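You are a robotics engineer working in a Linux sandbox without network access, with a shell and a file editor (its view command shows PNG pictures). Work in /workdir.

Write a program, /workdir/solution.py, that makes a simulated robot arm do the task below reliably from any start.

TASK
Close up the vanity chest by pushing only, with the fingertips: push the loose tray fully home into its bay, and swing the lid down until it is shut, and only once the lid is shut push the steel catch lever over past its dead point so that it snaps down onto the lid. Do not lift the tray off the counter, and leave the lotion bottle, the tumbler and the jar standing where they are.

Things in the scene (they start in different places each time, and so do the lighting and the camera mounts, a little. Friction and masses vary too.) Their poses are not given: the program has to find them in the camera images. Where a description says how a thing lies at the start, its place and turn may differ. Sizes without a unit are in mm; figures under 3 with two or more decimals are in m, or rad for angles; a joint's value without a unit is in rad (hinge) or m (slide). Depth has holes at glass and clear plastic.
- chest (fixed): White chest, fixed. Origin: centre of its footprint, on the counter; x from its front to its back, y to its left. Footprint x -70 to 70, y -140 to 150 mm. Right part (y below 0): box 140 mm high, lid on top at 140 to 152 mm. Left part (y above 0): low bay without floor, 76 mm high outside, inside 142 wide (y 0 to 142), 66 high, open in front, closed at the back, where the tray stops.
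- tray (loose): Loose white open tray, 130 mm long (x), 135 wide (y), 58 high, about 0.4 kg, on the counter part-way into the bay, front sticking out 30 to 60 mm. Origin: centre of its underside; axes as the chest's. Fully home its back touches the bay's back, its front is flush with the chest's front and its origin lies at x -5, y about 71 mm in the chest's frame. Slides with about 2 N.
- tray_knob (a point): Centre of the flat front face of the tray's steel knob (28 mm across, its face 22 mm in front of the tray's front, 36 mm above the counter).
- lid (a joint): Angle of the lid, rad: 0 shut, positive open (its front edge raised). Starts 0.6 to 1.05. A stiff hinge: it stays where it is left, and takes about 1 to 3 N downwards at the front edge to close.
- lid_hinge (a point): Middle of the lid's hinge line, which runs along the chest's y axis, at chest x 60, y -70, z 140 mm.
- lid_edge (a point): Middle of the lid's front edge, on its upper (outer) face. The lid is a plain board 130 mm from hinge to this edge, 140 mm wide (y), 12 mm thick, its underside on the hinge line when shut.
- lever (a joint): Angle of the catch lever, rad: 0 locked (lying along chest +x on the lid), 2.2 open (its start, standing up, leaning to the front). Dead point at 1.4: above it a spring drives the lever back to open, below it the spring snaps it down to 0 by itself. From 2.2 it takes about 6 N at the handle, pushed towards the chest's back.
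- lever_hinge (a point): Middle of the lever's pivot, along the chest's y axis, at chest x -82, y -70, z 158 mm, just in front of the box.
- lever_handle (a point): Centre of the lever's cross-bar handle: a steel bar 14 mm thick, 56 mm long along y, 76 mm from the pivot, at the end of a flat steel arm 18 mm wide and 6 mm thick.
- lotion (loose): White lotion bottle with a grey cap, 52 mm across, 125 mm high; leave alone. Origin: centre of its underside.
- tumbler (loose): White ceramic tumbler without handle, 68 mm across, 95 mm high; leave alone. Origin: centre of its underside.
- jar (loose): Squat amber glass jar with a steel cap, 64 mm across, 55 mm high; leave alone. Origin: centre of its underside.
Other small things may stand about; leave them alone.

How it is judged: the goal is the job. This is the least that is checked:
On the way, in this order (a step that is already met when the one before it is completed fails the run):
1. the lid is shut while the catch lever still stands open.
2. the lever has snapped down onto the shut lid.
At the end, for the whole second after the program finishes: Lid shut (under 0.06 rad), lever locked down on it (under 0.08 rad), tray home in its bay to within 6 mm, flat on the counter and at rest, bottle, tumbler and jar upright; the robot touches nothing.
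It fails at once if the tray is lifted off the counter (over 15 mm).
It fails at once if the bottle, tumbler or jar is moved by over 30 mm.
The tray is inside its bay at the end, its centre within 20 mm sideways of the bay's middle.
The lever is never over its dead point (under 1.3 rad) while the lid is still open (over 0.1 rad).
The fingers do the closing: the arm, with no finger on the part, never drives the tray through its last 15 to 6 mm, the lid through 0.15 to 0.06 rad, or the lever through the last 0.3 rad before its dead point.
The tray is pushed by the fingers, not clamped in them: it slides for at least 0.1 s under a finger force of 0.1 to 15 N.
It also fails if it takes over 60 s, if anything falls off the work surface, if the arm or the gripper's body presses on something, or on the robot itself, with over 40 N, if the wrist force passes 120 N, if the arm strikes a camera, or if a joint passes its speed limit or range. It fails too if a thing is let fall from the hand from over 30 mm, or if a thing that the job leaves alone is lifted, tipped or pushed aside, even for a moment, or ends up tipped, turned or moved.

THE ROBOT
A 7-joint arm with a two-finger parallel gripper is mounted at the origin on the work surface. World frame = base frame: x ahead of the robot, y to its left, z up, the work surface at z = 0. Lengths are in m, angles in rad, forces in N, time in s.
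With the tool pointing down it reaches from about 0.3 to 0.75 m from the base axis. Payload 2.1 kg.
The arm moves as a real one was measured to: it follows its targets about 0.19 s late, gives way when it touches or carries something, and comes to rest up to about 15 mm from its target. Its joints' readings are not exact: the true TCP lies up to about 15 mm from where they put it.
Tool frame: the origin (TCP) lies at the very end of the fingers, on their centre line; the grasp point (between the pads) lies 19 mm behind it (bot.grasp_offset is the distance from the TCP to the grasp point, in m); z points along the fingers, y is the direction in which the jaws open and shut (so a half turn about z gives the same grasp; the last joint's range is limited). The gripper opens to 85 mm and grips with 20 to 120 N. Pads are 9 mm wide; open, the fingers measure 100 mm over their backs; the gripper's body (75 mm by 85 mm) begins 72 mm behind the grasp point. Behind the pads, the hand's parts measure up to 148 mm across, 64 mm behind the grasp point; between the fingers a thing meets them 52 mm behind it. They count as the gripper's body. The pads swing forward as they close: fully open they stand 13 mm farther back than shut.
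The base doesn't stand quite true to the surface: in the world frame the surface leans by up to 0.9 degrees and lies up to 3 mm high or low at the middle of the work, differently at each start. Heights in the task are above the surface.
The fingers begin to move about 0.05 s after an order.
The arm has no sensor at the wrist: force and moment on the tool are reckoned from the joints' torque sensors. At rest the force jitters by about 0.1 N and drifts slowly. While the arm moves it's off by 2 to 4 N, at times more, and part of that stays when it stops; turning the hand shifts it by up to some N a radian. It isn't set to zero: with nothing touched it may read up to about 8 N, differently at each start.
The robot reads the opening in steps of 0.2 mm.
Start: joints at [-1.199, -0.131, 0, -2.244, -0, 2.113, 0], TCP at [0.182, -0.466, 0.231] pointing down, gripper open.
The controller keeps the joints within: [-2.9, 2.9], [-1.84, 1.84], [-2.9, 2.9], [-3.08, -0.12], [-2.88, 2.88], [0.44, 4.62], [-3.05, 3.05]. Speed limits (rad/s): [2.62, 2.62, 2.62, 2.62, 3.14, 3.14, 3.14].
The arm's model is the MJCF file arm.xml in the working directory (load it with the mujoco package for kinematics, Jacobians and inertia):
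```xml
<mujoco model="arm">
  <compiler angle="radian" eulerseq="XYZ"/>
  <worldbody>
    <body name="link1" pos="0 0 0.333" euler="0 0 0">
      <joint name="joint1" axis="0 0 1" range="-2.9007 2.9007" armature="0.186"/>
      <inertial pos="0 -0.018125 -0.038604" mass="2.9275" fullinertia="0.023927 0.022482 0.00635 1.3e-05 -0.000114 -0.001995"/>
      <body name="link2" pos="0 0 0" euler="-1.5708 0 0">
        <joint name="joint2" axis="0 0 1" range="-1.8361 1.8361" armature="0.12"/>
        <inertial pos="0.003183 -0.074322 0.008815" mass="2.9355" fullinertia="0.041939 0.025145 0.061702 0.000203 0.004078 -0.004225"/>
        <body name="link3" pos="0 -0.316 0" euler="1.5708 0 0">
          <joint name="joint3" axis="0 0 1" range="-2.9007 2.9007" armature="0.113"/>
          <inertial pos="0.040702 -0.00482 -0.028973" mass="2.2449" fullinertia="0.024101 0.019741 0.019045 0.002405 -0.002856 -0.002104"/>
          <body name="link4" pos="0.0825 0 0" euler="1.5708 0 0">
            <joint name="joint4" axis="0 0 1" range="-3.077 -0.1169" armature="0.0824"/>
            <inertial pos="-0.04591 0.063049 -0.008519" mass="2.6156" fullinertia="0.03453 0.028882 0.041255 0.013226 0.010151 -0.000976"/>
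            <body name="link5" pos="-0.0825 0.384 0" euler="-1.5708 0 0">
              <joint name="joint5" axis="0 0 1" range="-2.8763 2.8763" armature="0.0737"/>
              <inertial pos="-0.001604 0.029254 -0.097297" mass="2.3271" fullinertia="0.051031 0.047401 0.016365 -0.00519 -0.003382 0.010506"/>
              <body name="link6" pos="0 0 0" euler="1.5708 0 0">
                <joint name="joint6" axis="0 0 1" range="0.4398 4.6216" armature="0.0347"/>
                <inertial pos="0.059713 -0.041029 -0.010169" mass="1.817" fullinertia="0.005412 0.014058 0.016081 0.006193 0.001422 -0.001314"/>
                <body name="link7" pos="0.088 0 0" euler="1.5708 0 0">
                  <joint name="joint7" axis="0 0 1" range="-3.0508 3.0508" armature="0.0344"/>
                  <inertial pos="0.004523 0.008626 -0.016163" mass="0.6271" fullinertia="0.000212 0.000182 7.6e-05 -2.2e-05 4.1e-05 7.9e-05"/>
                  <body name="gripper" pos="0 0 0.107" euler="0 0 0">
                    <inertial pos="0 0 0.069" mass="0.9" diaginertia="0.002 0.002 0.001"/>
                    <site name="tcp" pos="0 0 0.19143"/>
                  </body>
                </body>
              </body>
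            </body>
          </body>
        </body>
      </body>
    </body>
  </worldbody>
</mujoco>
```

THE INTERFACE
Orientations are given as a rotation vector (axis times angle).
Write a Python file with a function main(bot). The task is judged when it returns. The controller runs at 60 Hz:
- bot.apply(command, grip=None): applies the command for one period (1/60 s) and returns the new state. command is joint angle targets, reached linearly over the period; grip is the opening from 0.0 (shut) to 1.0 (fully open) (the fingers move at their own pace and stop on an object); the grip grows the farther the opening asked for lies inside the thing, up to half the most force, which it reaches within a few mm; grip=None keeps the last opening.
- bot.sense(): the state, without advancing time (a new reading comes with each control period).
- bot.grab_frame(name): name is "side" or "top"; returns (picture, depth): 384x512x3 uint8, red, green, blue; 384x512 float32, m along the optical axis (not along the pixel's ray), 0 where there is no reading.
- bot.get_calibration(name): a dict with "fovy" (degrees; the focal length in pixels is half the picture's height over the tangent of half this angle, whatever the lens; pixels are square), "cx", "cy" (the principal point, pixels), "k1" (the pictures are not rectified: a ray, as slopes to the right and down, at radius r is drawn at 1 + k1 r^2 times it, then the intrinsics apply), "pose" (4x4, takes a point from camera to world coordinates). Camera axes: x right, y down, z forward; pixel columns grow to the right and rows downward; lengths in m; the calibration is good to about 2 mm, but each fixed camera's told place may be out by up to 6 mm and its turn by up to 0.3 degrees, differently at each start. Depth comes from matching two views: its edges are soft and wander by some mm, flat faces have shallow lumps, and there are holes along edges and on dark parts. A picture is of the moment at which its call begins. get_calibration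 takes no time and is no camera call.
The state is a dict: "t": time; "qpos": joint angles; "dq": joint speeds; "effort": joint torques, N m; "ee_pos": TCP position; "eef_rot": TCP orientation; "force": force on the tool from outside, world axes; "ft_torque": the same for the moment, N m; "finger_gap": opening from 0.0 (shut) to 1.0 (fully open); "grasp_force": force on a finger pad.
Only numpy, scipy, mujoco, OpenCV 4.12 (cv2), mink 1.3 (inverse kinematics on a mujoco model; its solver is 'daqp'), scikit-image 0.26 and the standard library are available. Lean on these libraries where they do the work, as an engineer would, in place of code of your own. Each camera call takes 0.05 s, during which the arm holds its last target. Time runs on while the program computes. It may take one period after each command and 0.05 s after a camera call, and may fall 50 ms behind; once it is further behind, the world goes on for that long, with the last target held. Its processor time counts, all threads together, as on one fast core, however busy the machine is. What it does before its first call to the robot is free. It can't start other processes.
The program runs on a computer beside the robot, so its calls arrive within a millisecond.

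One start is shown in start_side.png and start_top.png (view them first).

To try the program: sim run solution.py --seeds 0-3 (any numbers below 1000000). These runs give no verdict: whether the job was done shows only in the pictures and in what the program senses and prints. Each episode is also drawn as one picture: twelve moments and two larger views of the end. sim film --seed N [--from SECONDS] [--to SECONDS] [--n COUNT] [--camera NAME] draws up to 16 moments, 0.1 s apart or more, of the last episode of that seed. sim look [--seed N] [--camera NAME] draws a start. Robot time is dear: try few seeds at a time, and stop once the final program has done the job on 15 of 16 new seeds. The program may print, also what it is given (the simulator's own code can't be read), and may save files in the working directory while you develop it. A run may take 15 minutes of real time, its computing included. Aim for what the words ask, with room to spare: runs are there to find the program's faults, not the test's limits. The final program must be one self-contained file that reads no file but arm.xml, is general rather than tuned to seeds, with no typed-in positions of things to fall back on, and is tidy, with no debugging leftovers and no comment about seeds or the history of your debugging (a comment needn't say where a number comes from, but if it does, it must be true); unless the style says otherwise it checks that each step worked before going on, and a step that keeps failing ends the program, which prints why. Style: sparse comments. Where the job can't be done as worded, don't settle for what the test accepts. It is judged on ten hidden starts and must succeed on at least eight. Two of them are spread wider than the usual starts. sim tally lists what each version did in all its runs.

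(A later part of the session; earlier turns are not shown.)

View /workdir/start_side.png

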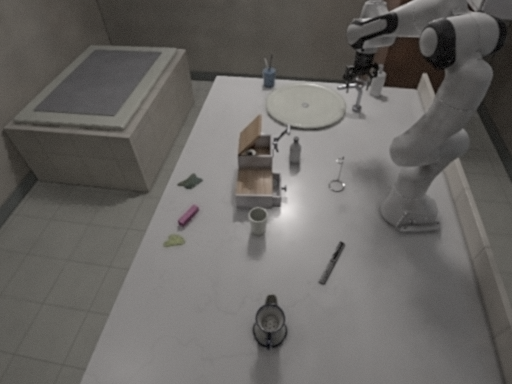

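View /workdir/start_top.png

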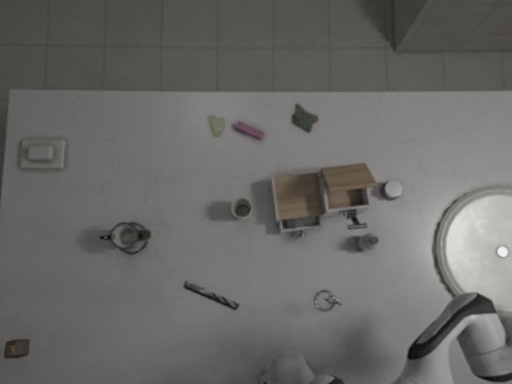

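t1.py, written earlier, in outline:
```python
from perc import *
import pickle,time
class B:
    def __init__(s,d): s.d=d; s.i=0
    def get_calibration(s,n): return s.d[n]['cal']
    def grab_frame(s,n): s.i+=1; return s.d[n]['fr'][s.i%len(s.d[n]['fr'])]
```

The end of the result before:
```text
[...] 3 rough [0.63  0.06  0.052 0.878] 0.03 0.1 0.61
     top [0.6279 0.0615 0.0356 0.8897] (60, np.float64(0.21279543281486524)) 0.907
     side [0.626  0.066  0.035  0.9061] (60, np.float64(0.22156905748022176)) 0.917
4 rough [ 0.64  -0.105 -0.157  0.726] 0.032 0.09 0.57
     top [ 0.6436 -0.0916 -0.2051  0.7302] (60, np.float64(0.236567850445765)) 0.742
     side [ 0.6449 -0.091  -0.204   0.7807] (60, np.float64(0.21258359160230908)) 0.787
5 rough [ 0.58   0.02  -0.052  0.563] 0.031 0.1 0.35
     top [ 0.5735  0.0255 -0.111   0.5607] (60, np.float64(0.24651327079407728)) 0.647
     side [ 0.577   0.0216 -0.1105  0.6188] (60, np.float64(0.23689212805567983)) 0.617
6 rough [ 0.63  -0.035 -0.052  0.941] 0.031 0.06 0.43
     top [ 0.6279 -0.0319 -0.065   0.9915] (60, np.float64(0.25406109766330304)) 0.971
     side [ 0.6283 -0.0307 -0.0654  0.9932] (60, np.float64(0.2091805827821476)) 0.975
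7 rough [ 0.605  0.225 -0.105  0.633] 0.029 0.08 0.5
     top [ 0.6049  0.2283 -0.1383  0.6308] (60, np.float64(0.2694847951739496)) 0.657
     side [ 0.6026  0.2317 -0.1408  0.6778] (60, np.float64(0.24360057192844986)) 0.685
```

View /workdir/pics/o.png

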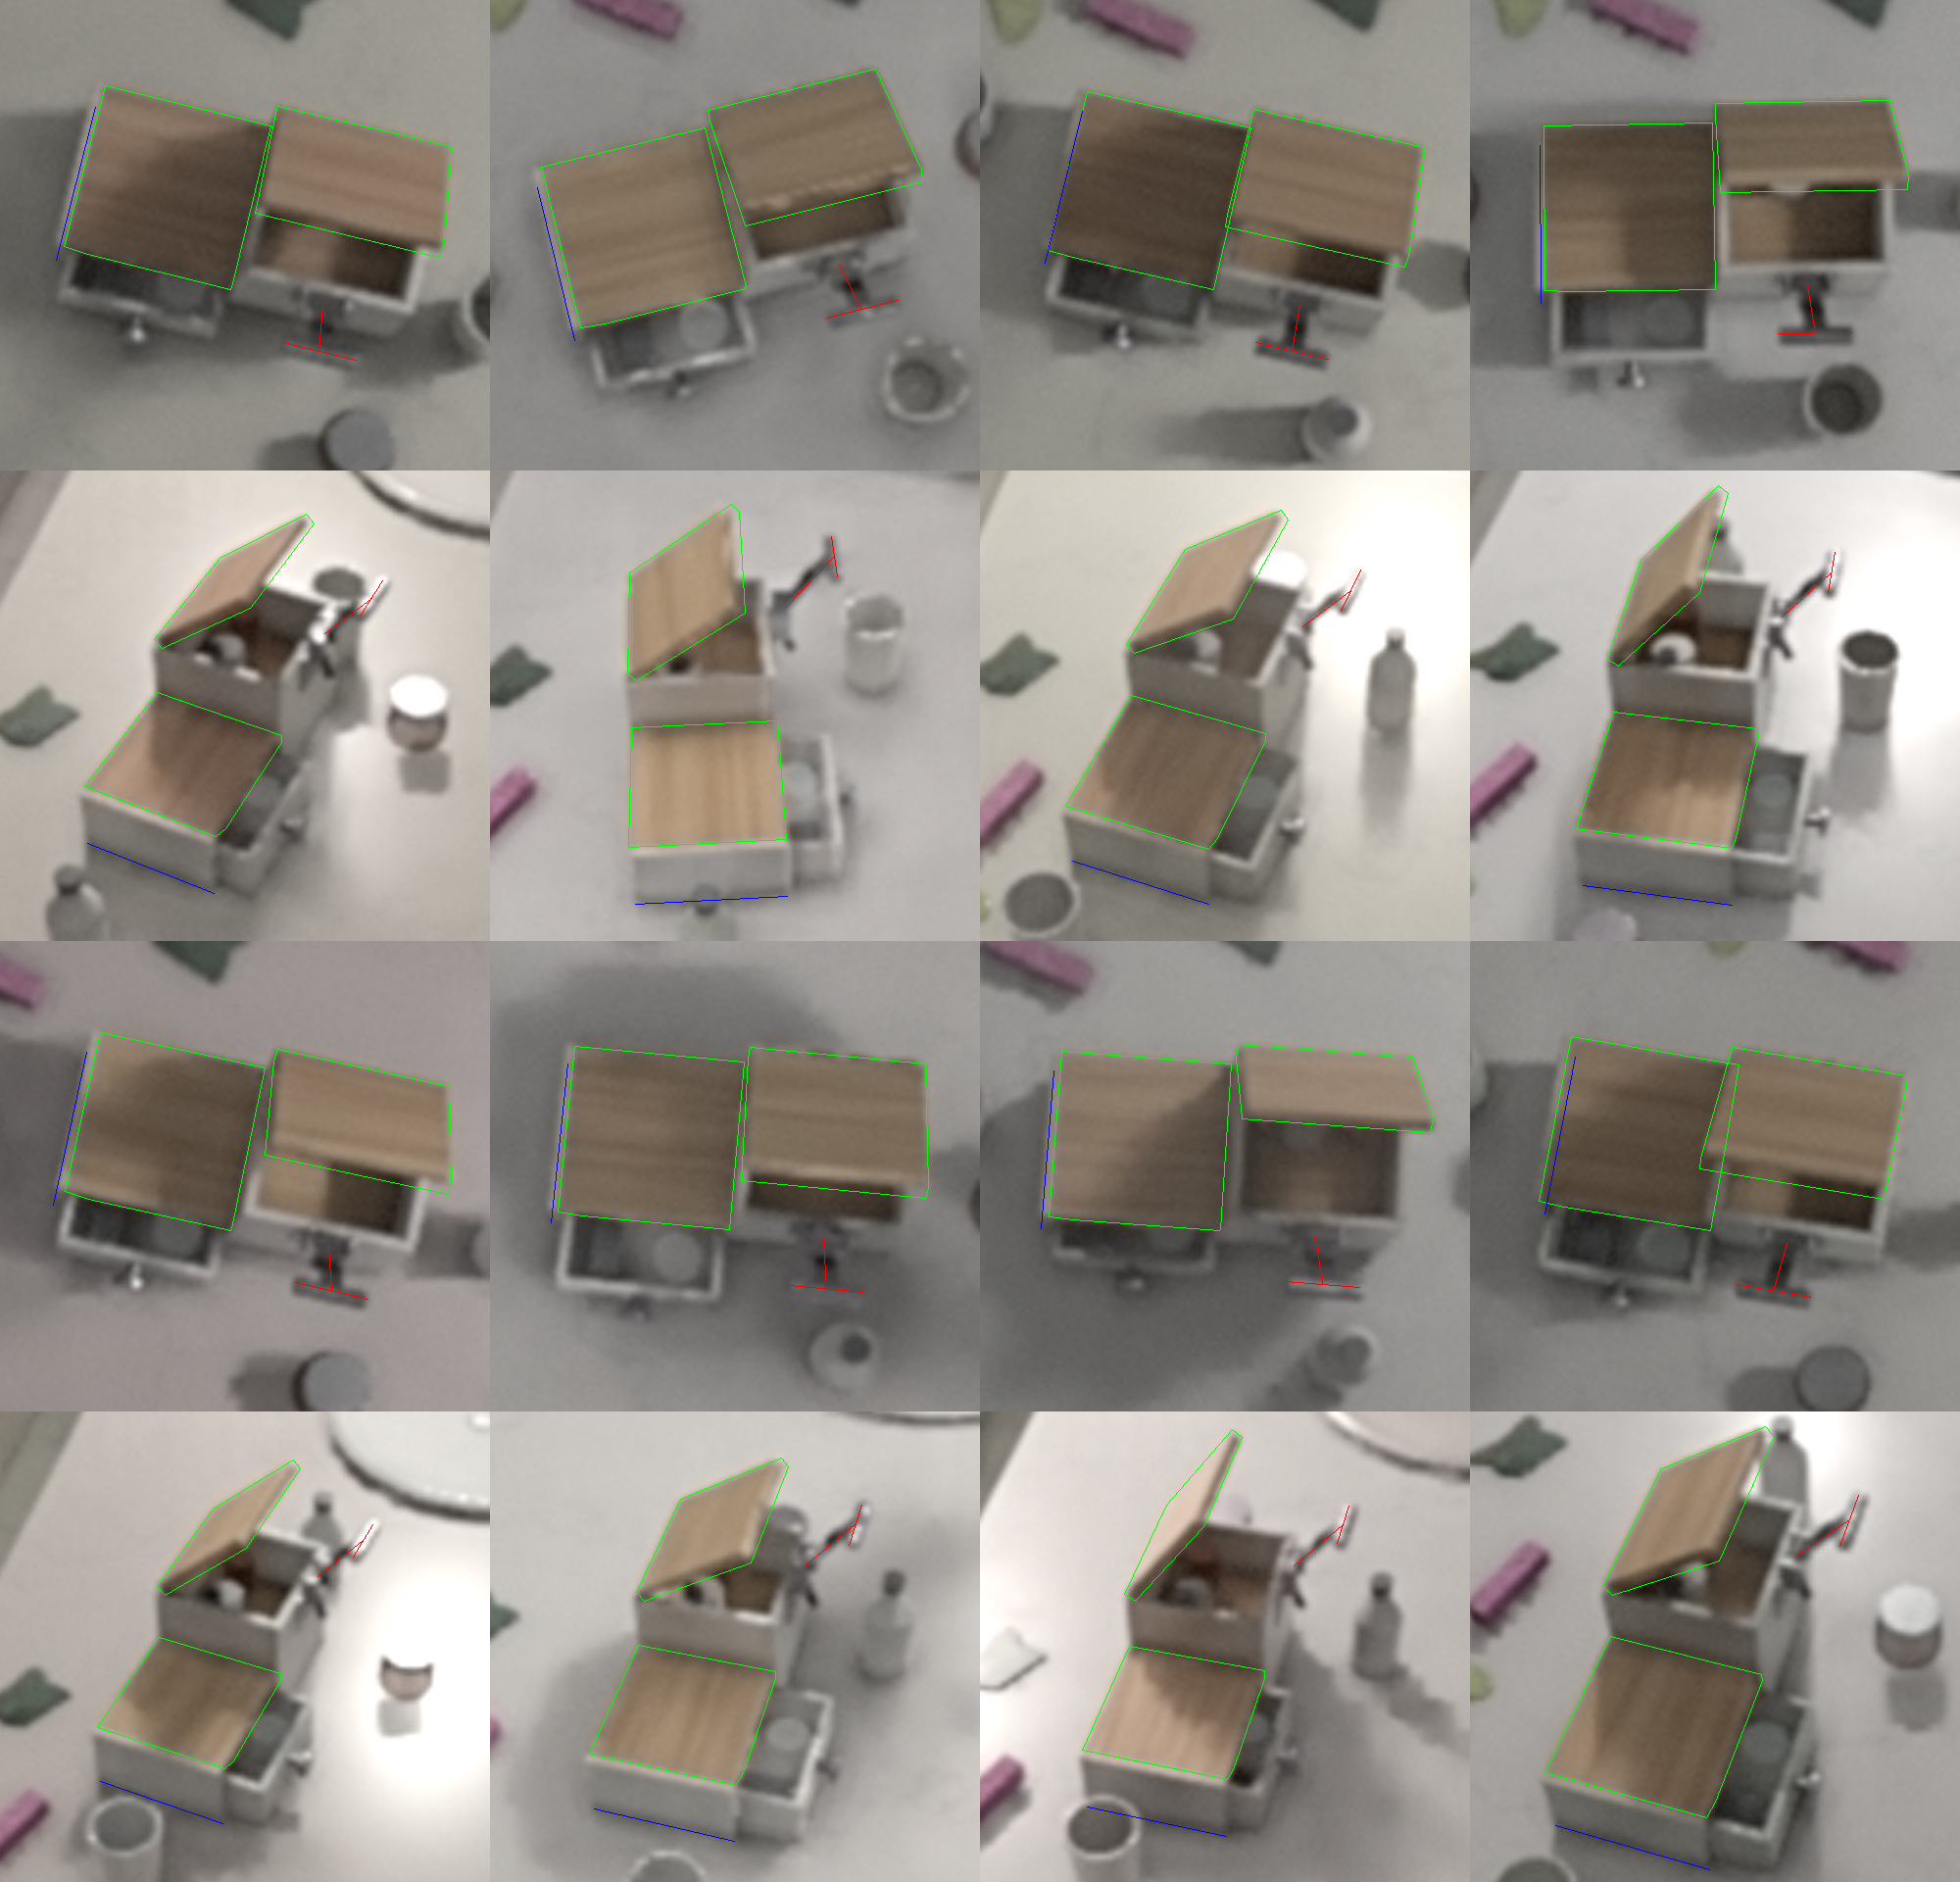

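```bash
cd /workdir; cat > armc.py <<'E'

RATE = 60
POSTURE = np.array([0, 0.2, 0, -2.0, 0, 2.3, 0])


def ease(share):
    return share**3 * (10 - 15 * share + 6 * share**2)


class Arm:
    def __init__(self, bot):
        self.bot = bot
        self.model = mujoco.MjModel.from_xml_path("arm.xml")
        self.config = mink.Configuration(self.model)
        self.tool = mink.FrameTask("tcp", "site", position_cost=1.0, orientation_cost=0.3)
        self.posture = mink.PostureTask(self.model, cost=[0, 0, 0.01, 0, 0, 0, 0])
        self.posture.set_target(POSTURE)
        self.limits = [mink.ConfigurationLimit(self.model, min_distance_from_limits=0.08),
                       mink.VelocityLimit(self.model, {f"joint{i}": 1.6 for i in range(1, 8)})]
        self.state = bot.sense()
        self.config.update(self.state["qpos"])
        self.position = np.array(self.state["ee_pos"])
        self.rotation = Rotation.from_rotvec(self.state["eef_rot"])
        self.log = []

    def step(self):
        self.tool.set_target(mink.SE3.from_rotation_and_translation(
            mink.SO3(self.rotation.as_quat(scalar_first=True)), self.position))
        speed = mink.solve_ik(self.config, [self.tool, self.posture], 1 / RATE, "daqp", 1e-5, limits=self.limits)
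        self.config.integrate_inplace(speed, 1 / RATE)
        self.state = self.bot.apply(self.config.q, grip=0.0)
        s = self.state
        self.log.append(np.r_[s['t'], self.position, s['ee_pos'], s['force'], self.config.q, s['qpos']])

    def move(self, position, rotation, seconds):
        start, turn = self.position, Slerp([0, 1], Rotation.concatenate([self.rotation, rotation]))
        for share in ease(np.linspace(0, 1, int(seconds * RATE)))[1:]:
            self.position, self.rotation = start + share * (position - start), turn(min(share, 1))
            self.step()

    def wait(self, seconds):
        for _ in range(int(seconds * RATE)):
            self.step()
E
cat perc.py armc.py > exp1.py; cat >> exp1.py <<'E'
def main(bot):
    import pickle,glob
    top,side=Camera(bot,'top'),Camera(bot,'side')
    top.look();side.look()
    g=rough_chest(top); top.chest=top.on_counter(*g); f=[*g,lid_angle_from_depth(top)]
    for c in(top,side):
        f=c.fit_chest(f); c.chest=c.on_counter(*f[:3])
    C=top.chest
    R=lambda t:Rotation.from_matrix(C[:3,:3])*Rotation.from_euler('y',-t)*Rotation.from_euler('x',np.pi)
    a=Arm(bot); shots=[]
    def shot():
        a.wait(.8)
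        shots.append(dict(s=a.state,**{n:[bot.grab_frame(n) for _ in range(2)] for n in('top','side')}))
        print(a.state['t'],((a.state['ee_pos']-a.position)*1e3).round(1),a.state['force'].round(1),a.state['qpos'].round(2))
    shots.append(dict(s=a.state,**{n:[bot.grab_frame(n) for _ in range(2)] for n in('top','side')}))
    a.move(a.position+[.05,.03,.12],a.rotation,1)
    a.move(transform(C,[-.22,.071,.3]),R(.4),2.2)
    a.move(transform(C,[-.22,.071,.12]),R(.5),1.2); shot()
    a.move(transform(C,[-.20,.071,.05]),R(.35),1.0); shot()
    a.move(transform(C,[-.25,.071,.05]),R(.35),2.0); shot()
    a.move(transform(C,[-.2,.071,.32]),R(0),1.5)
    a.move(transform(C,[.02,-.07,.31]),R(0),1.5); shot()
    a.move(transform(C,[-.17,-.07,.31]),R(.3),1.5)
    a.move(transform(C,[-.17,-.07,.22]),R(.3),1.5); shot()
    k=len(glob.glob('data/e*.pkl'))
    pickle.dump(dict(log=np.array(a.log),shots=shots,cal={n:bot.get_calibration(n) for n in('top','side')}),open(f'data/e{k}.pkl','wb'))
E
sim run exp1.py --seeds 0-1
cat > p1.py <<'E'
from t1 import *
rows=[]
for k in range(2):
    d=pickle.load(open(f'data/e{k}.pkl','rb'))
    for n in('top','side'):
        c=Camera(B({n:dict(cal=d['cal'][n])}),n); r=[]
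        for s in d['shots'][1:]:
            p=c.project(s['s']['ee_pos'],np.eye(4))*5+2
            im=cv2.resize(s[n][0][0][...,::-1],None,fx=5,fy=5,interpolation=cv2.INTER_CUBIC); u,v=p.astype(int)
            cv2.circle(im,(u,v),3,(0,0,255),-1); r.append(im[v-260:v+140,u-200:u+200])
        rows.append(np.hstack(r))
cv2.imwrite('pics/o.png',np.vstack(rows))
E
python p1.py; python -c "import matplotlib"
```

View /workdir/pics/o.png

```text
seed 0: ran (20.19 s, 0.14 s of it while the program computed)
  peaks (forces smoothed over 0.04 s; joint_speed as a share of its limit): {'wrist_N': 1.46, 'joint_speed': 0.54}
  printed:
    5.7917 [-4.8 -2.  -2.5] [-5.3 -1.4 -5.4] [ 0.16 -0.23  0.   -2.82 -1.08  2.92  1.44]
    7.775 [-4.5 -2.2 -1.6] [-5.3  0.  -4. ] [ 0.11  0.06  0.   -2.68 -1.01  2.99  1.35]
    10.7583 [ 3.8 -4.  -6.1] [-3.  -2.2 -3.9] [ 0.13 -0.01  0.   -2.77 -1.08  3.    1.44]
    14.725 [-1.5 -3.3 -3.4] [-6.5 -0.  -3.1] [-0.15  0.29 -0.01 -1.51 -0.01  1.81  0.1 ]
    18.6917 [-2.1 -0.7 -0.9] [-5.3  0.1 -3.3] [-0.12 -0.43  0.   -2.67 -0.03  2.52  0.16]
seed 1: ran (20.14 s, 0.09 s of it while the program computed)
  peaks (forces smoothed over 0.04 s; joint_speed as a share of its limit): {'wrist_N': 3.21, 'joint_speed': 0.64}
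  printed:
    5.7417 [-1.2  2.3 -5.4] [-0.7  3.3  3.3] [ 0.45 -0.35  0.11 -3.01  1.52  3.25 -1.2 ]
    7.725 [-3.5 -0.3 -1.4] [-0.4  3.1  2.1] [ 0.45 -0.04  0.01 -2.89  1.18  3.22 -0.94]
    10.7083 [ 2.8  2.1 -5.9] [1. 4. 1.] [ 0.52 -0.09  0.01 -2.91  1.65  3.23 -1.34]
    14.675 [-0.7  3.4 -3.5] [ 0.5  4.9 -2.4] [-0.01  0.26 -0.   -1.57  0.02  1.83 -0.22]
    18.6417 [-2.9 -4.7 -0.7] [-0.   5.   2.2] [-0.16 -0.42 -0.   -2.67  0.16  2.49 -0.48]
seed 0 drawn, picture: /workdir/pics/film_10_0.png
seed 1 drawn, picture: /workdir/pics/film_10_1.png
2 run
Traceback (most recent call last):
  File "<string>", line 1, in <module>
    import matplotlib
ModuleNotFoundError: No module named 'matplotlib'
```

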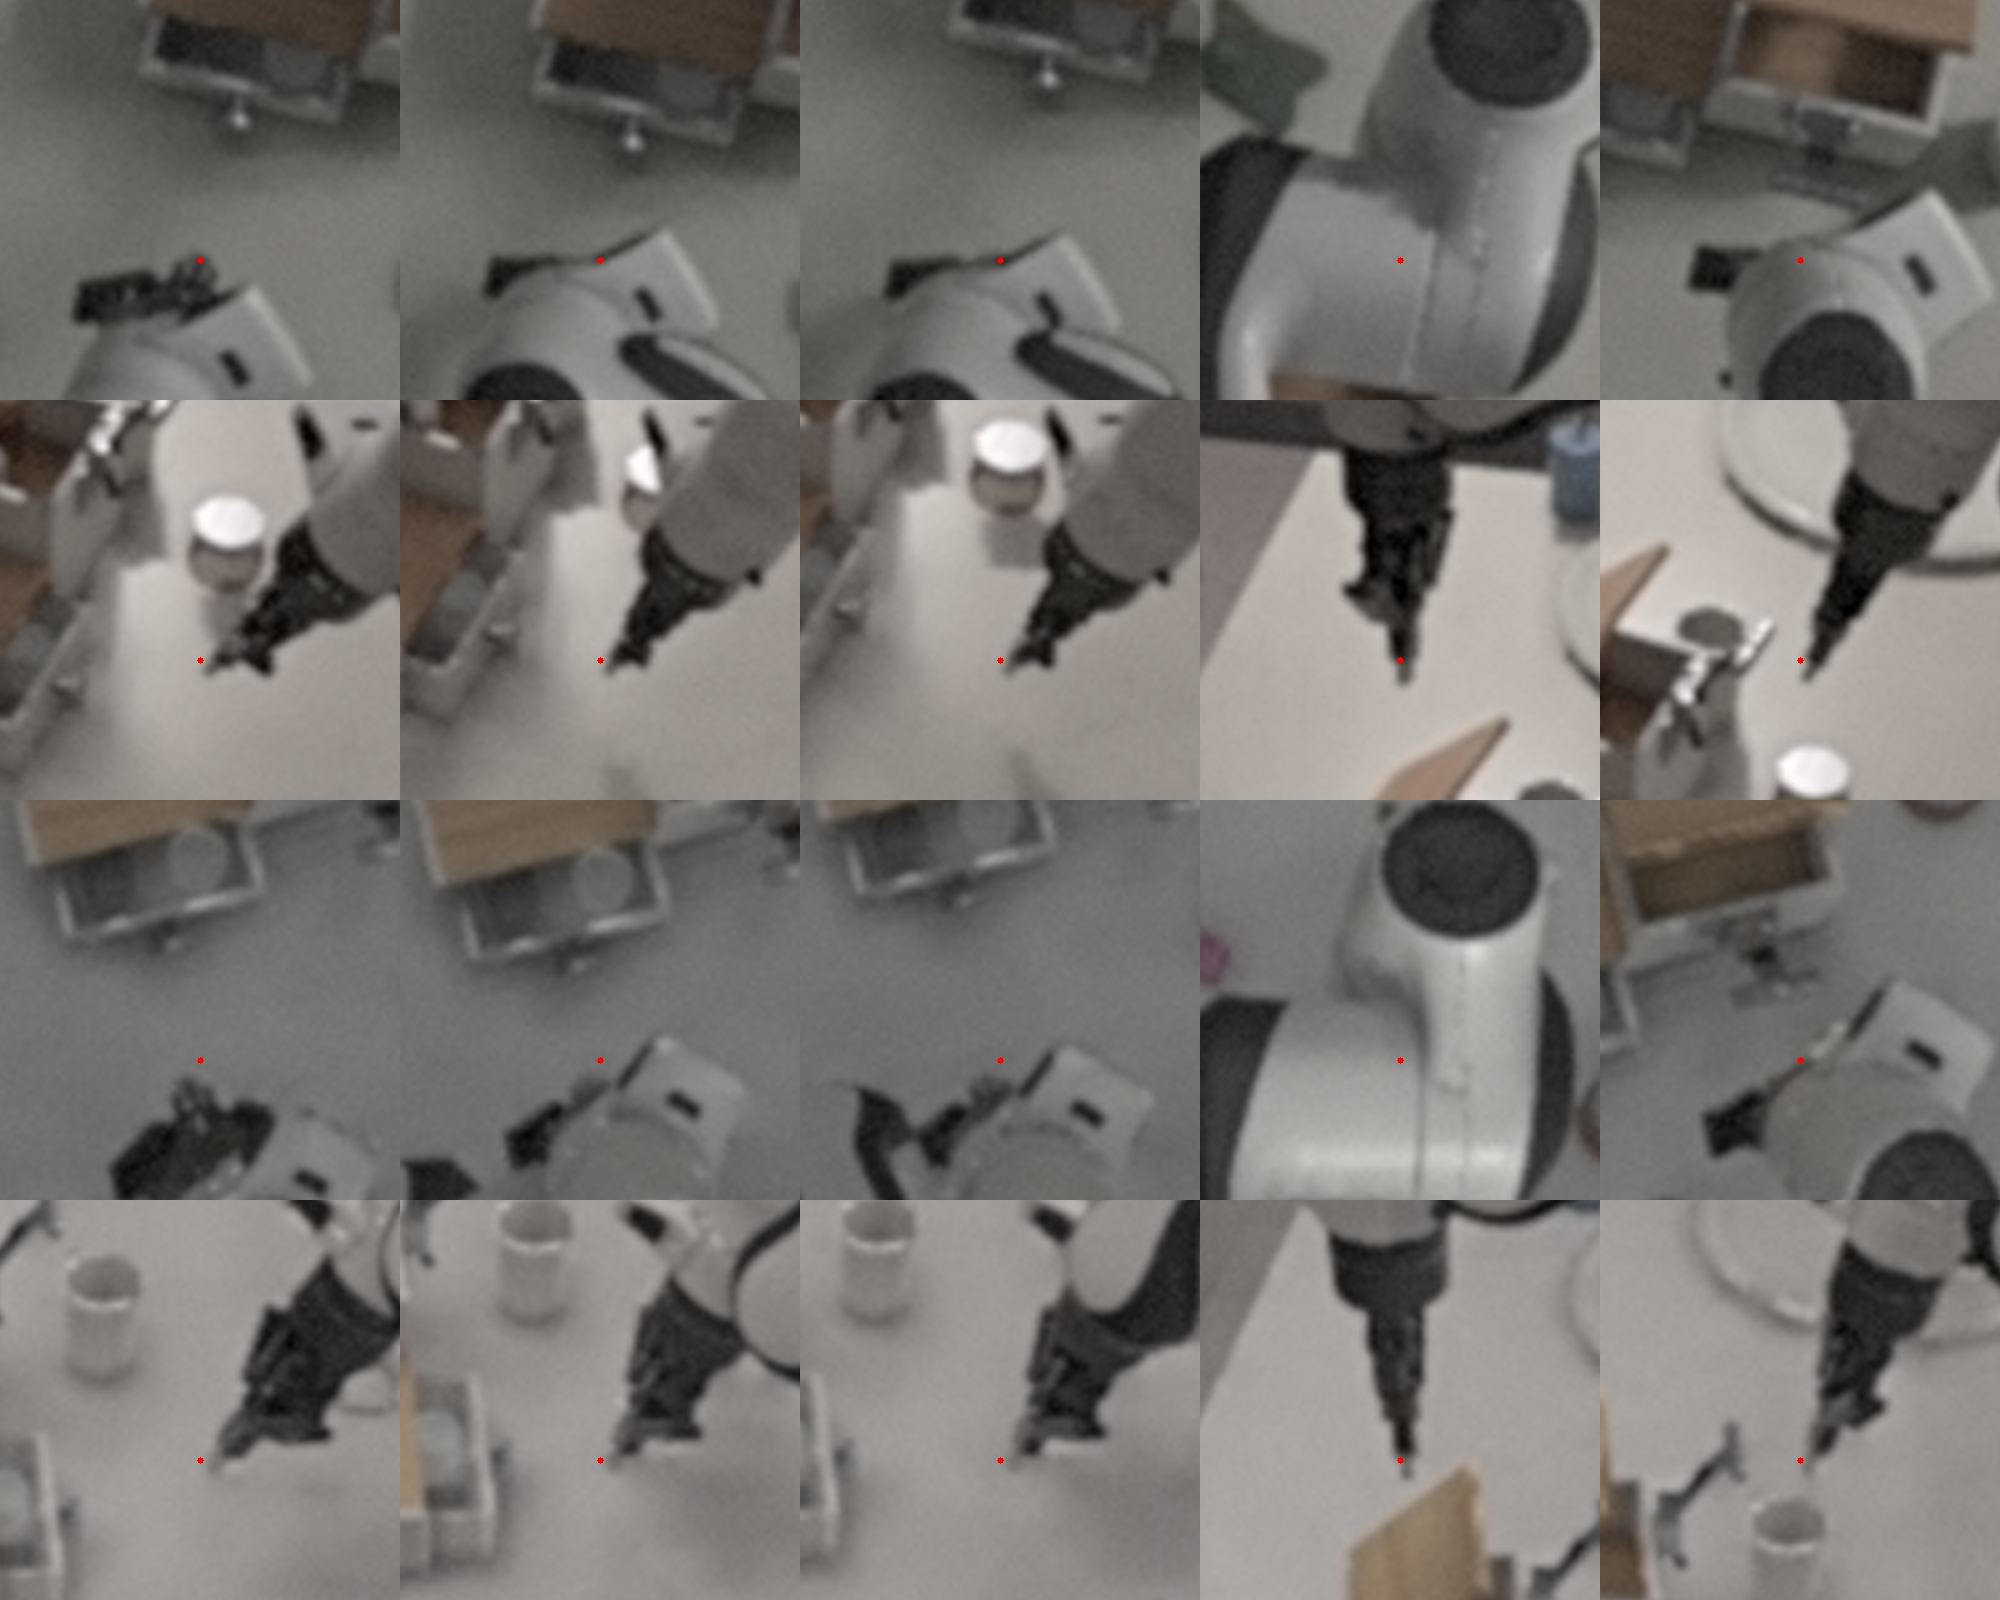

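```bash
cd /workdir; cat > plot.py <<'E'
import numpy as np,cv2
def plot(t,panels,fn,W=1800,H=260):
    out=[]
    for name,Y in panels:
        Y=np.asarray(Y).reshape(len(t),-1); im=np.full((H,W,3),255,np.uint8); lo,hi=Y.min(),Y.max()+1e-9
        X=lambda t_:((t_-t[0])/(t[-1]-t[0])*(W-60)+50); Z=lambda y:(H-15-(y-lo)/(hi-lo)*(H-30))
        st=10**np.floor(np.log10((hi-lo)/3)); st*= 1 if (hi-lo)/st<10 else 2 if (hi-lo)/st<20 else 5
        for g in np.arange(np.ceil(lo/st)*st,hi,st):
            cv2.line(im,(50,int(Z(g))),(W,int(Z(g))),(220,)*3); cv2.putText(im,f'{g:.3g}',(0,int(Z(g))+4),0,.4,(0,0,0))
        for g in np.arange(np.ceil(t[0]),t[-1]):
            cv2.line(im,(int(X(g)),0),(int(X(g)),H),(220,)*3); cv2.putText(im,f'{g:.0f}',(int(X(g)),H-2),0,.4,(0,0,0))
        for y,c in zip(Y.T,[(0,0,255),(0,160,0),(255,0,0),(0,0,0),(200,0,200),(0,180,180),(180,180,0)]):
            cv2.polylines(im,[np.c_[X(t),Z(y)].astype(np.int32)],False,c,1,cv2.LINE_AA)
        cv2.putText(im,name,(60,14),0,.5,(0,0,0)); out.append(im)
    cv2.imwrite(fn,np.vstack(out))
E
python - <<'E'
from plot import *
import pickle
for k in (0,1):
    L=pickle.load(open(f'data/e{k}.pkl','rb'))['log']
    e=(L[:,4:7]-L[np.maximum(np.arange(len(L))-11,0),1:4])*1e3
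    plot(L[:,0],[('cmd',L[:,1:4]),('err vs delayed',e),('F',L[:,7:10])],f'pics/l{k}.png')
cv2.imwrite('pics/o.png',np.vstack([cv2.imread(f'pics/l{k}.png') for k in(0,1)]))
E
```

View /workdir/pics/o.png

View /workdir/pics/film_10_1.png

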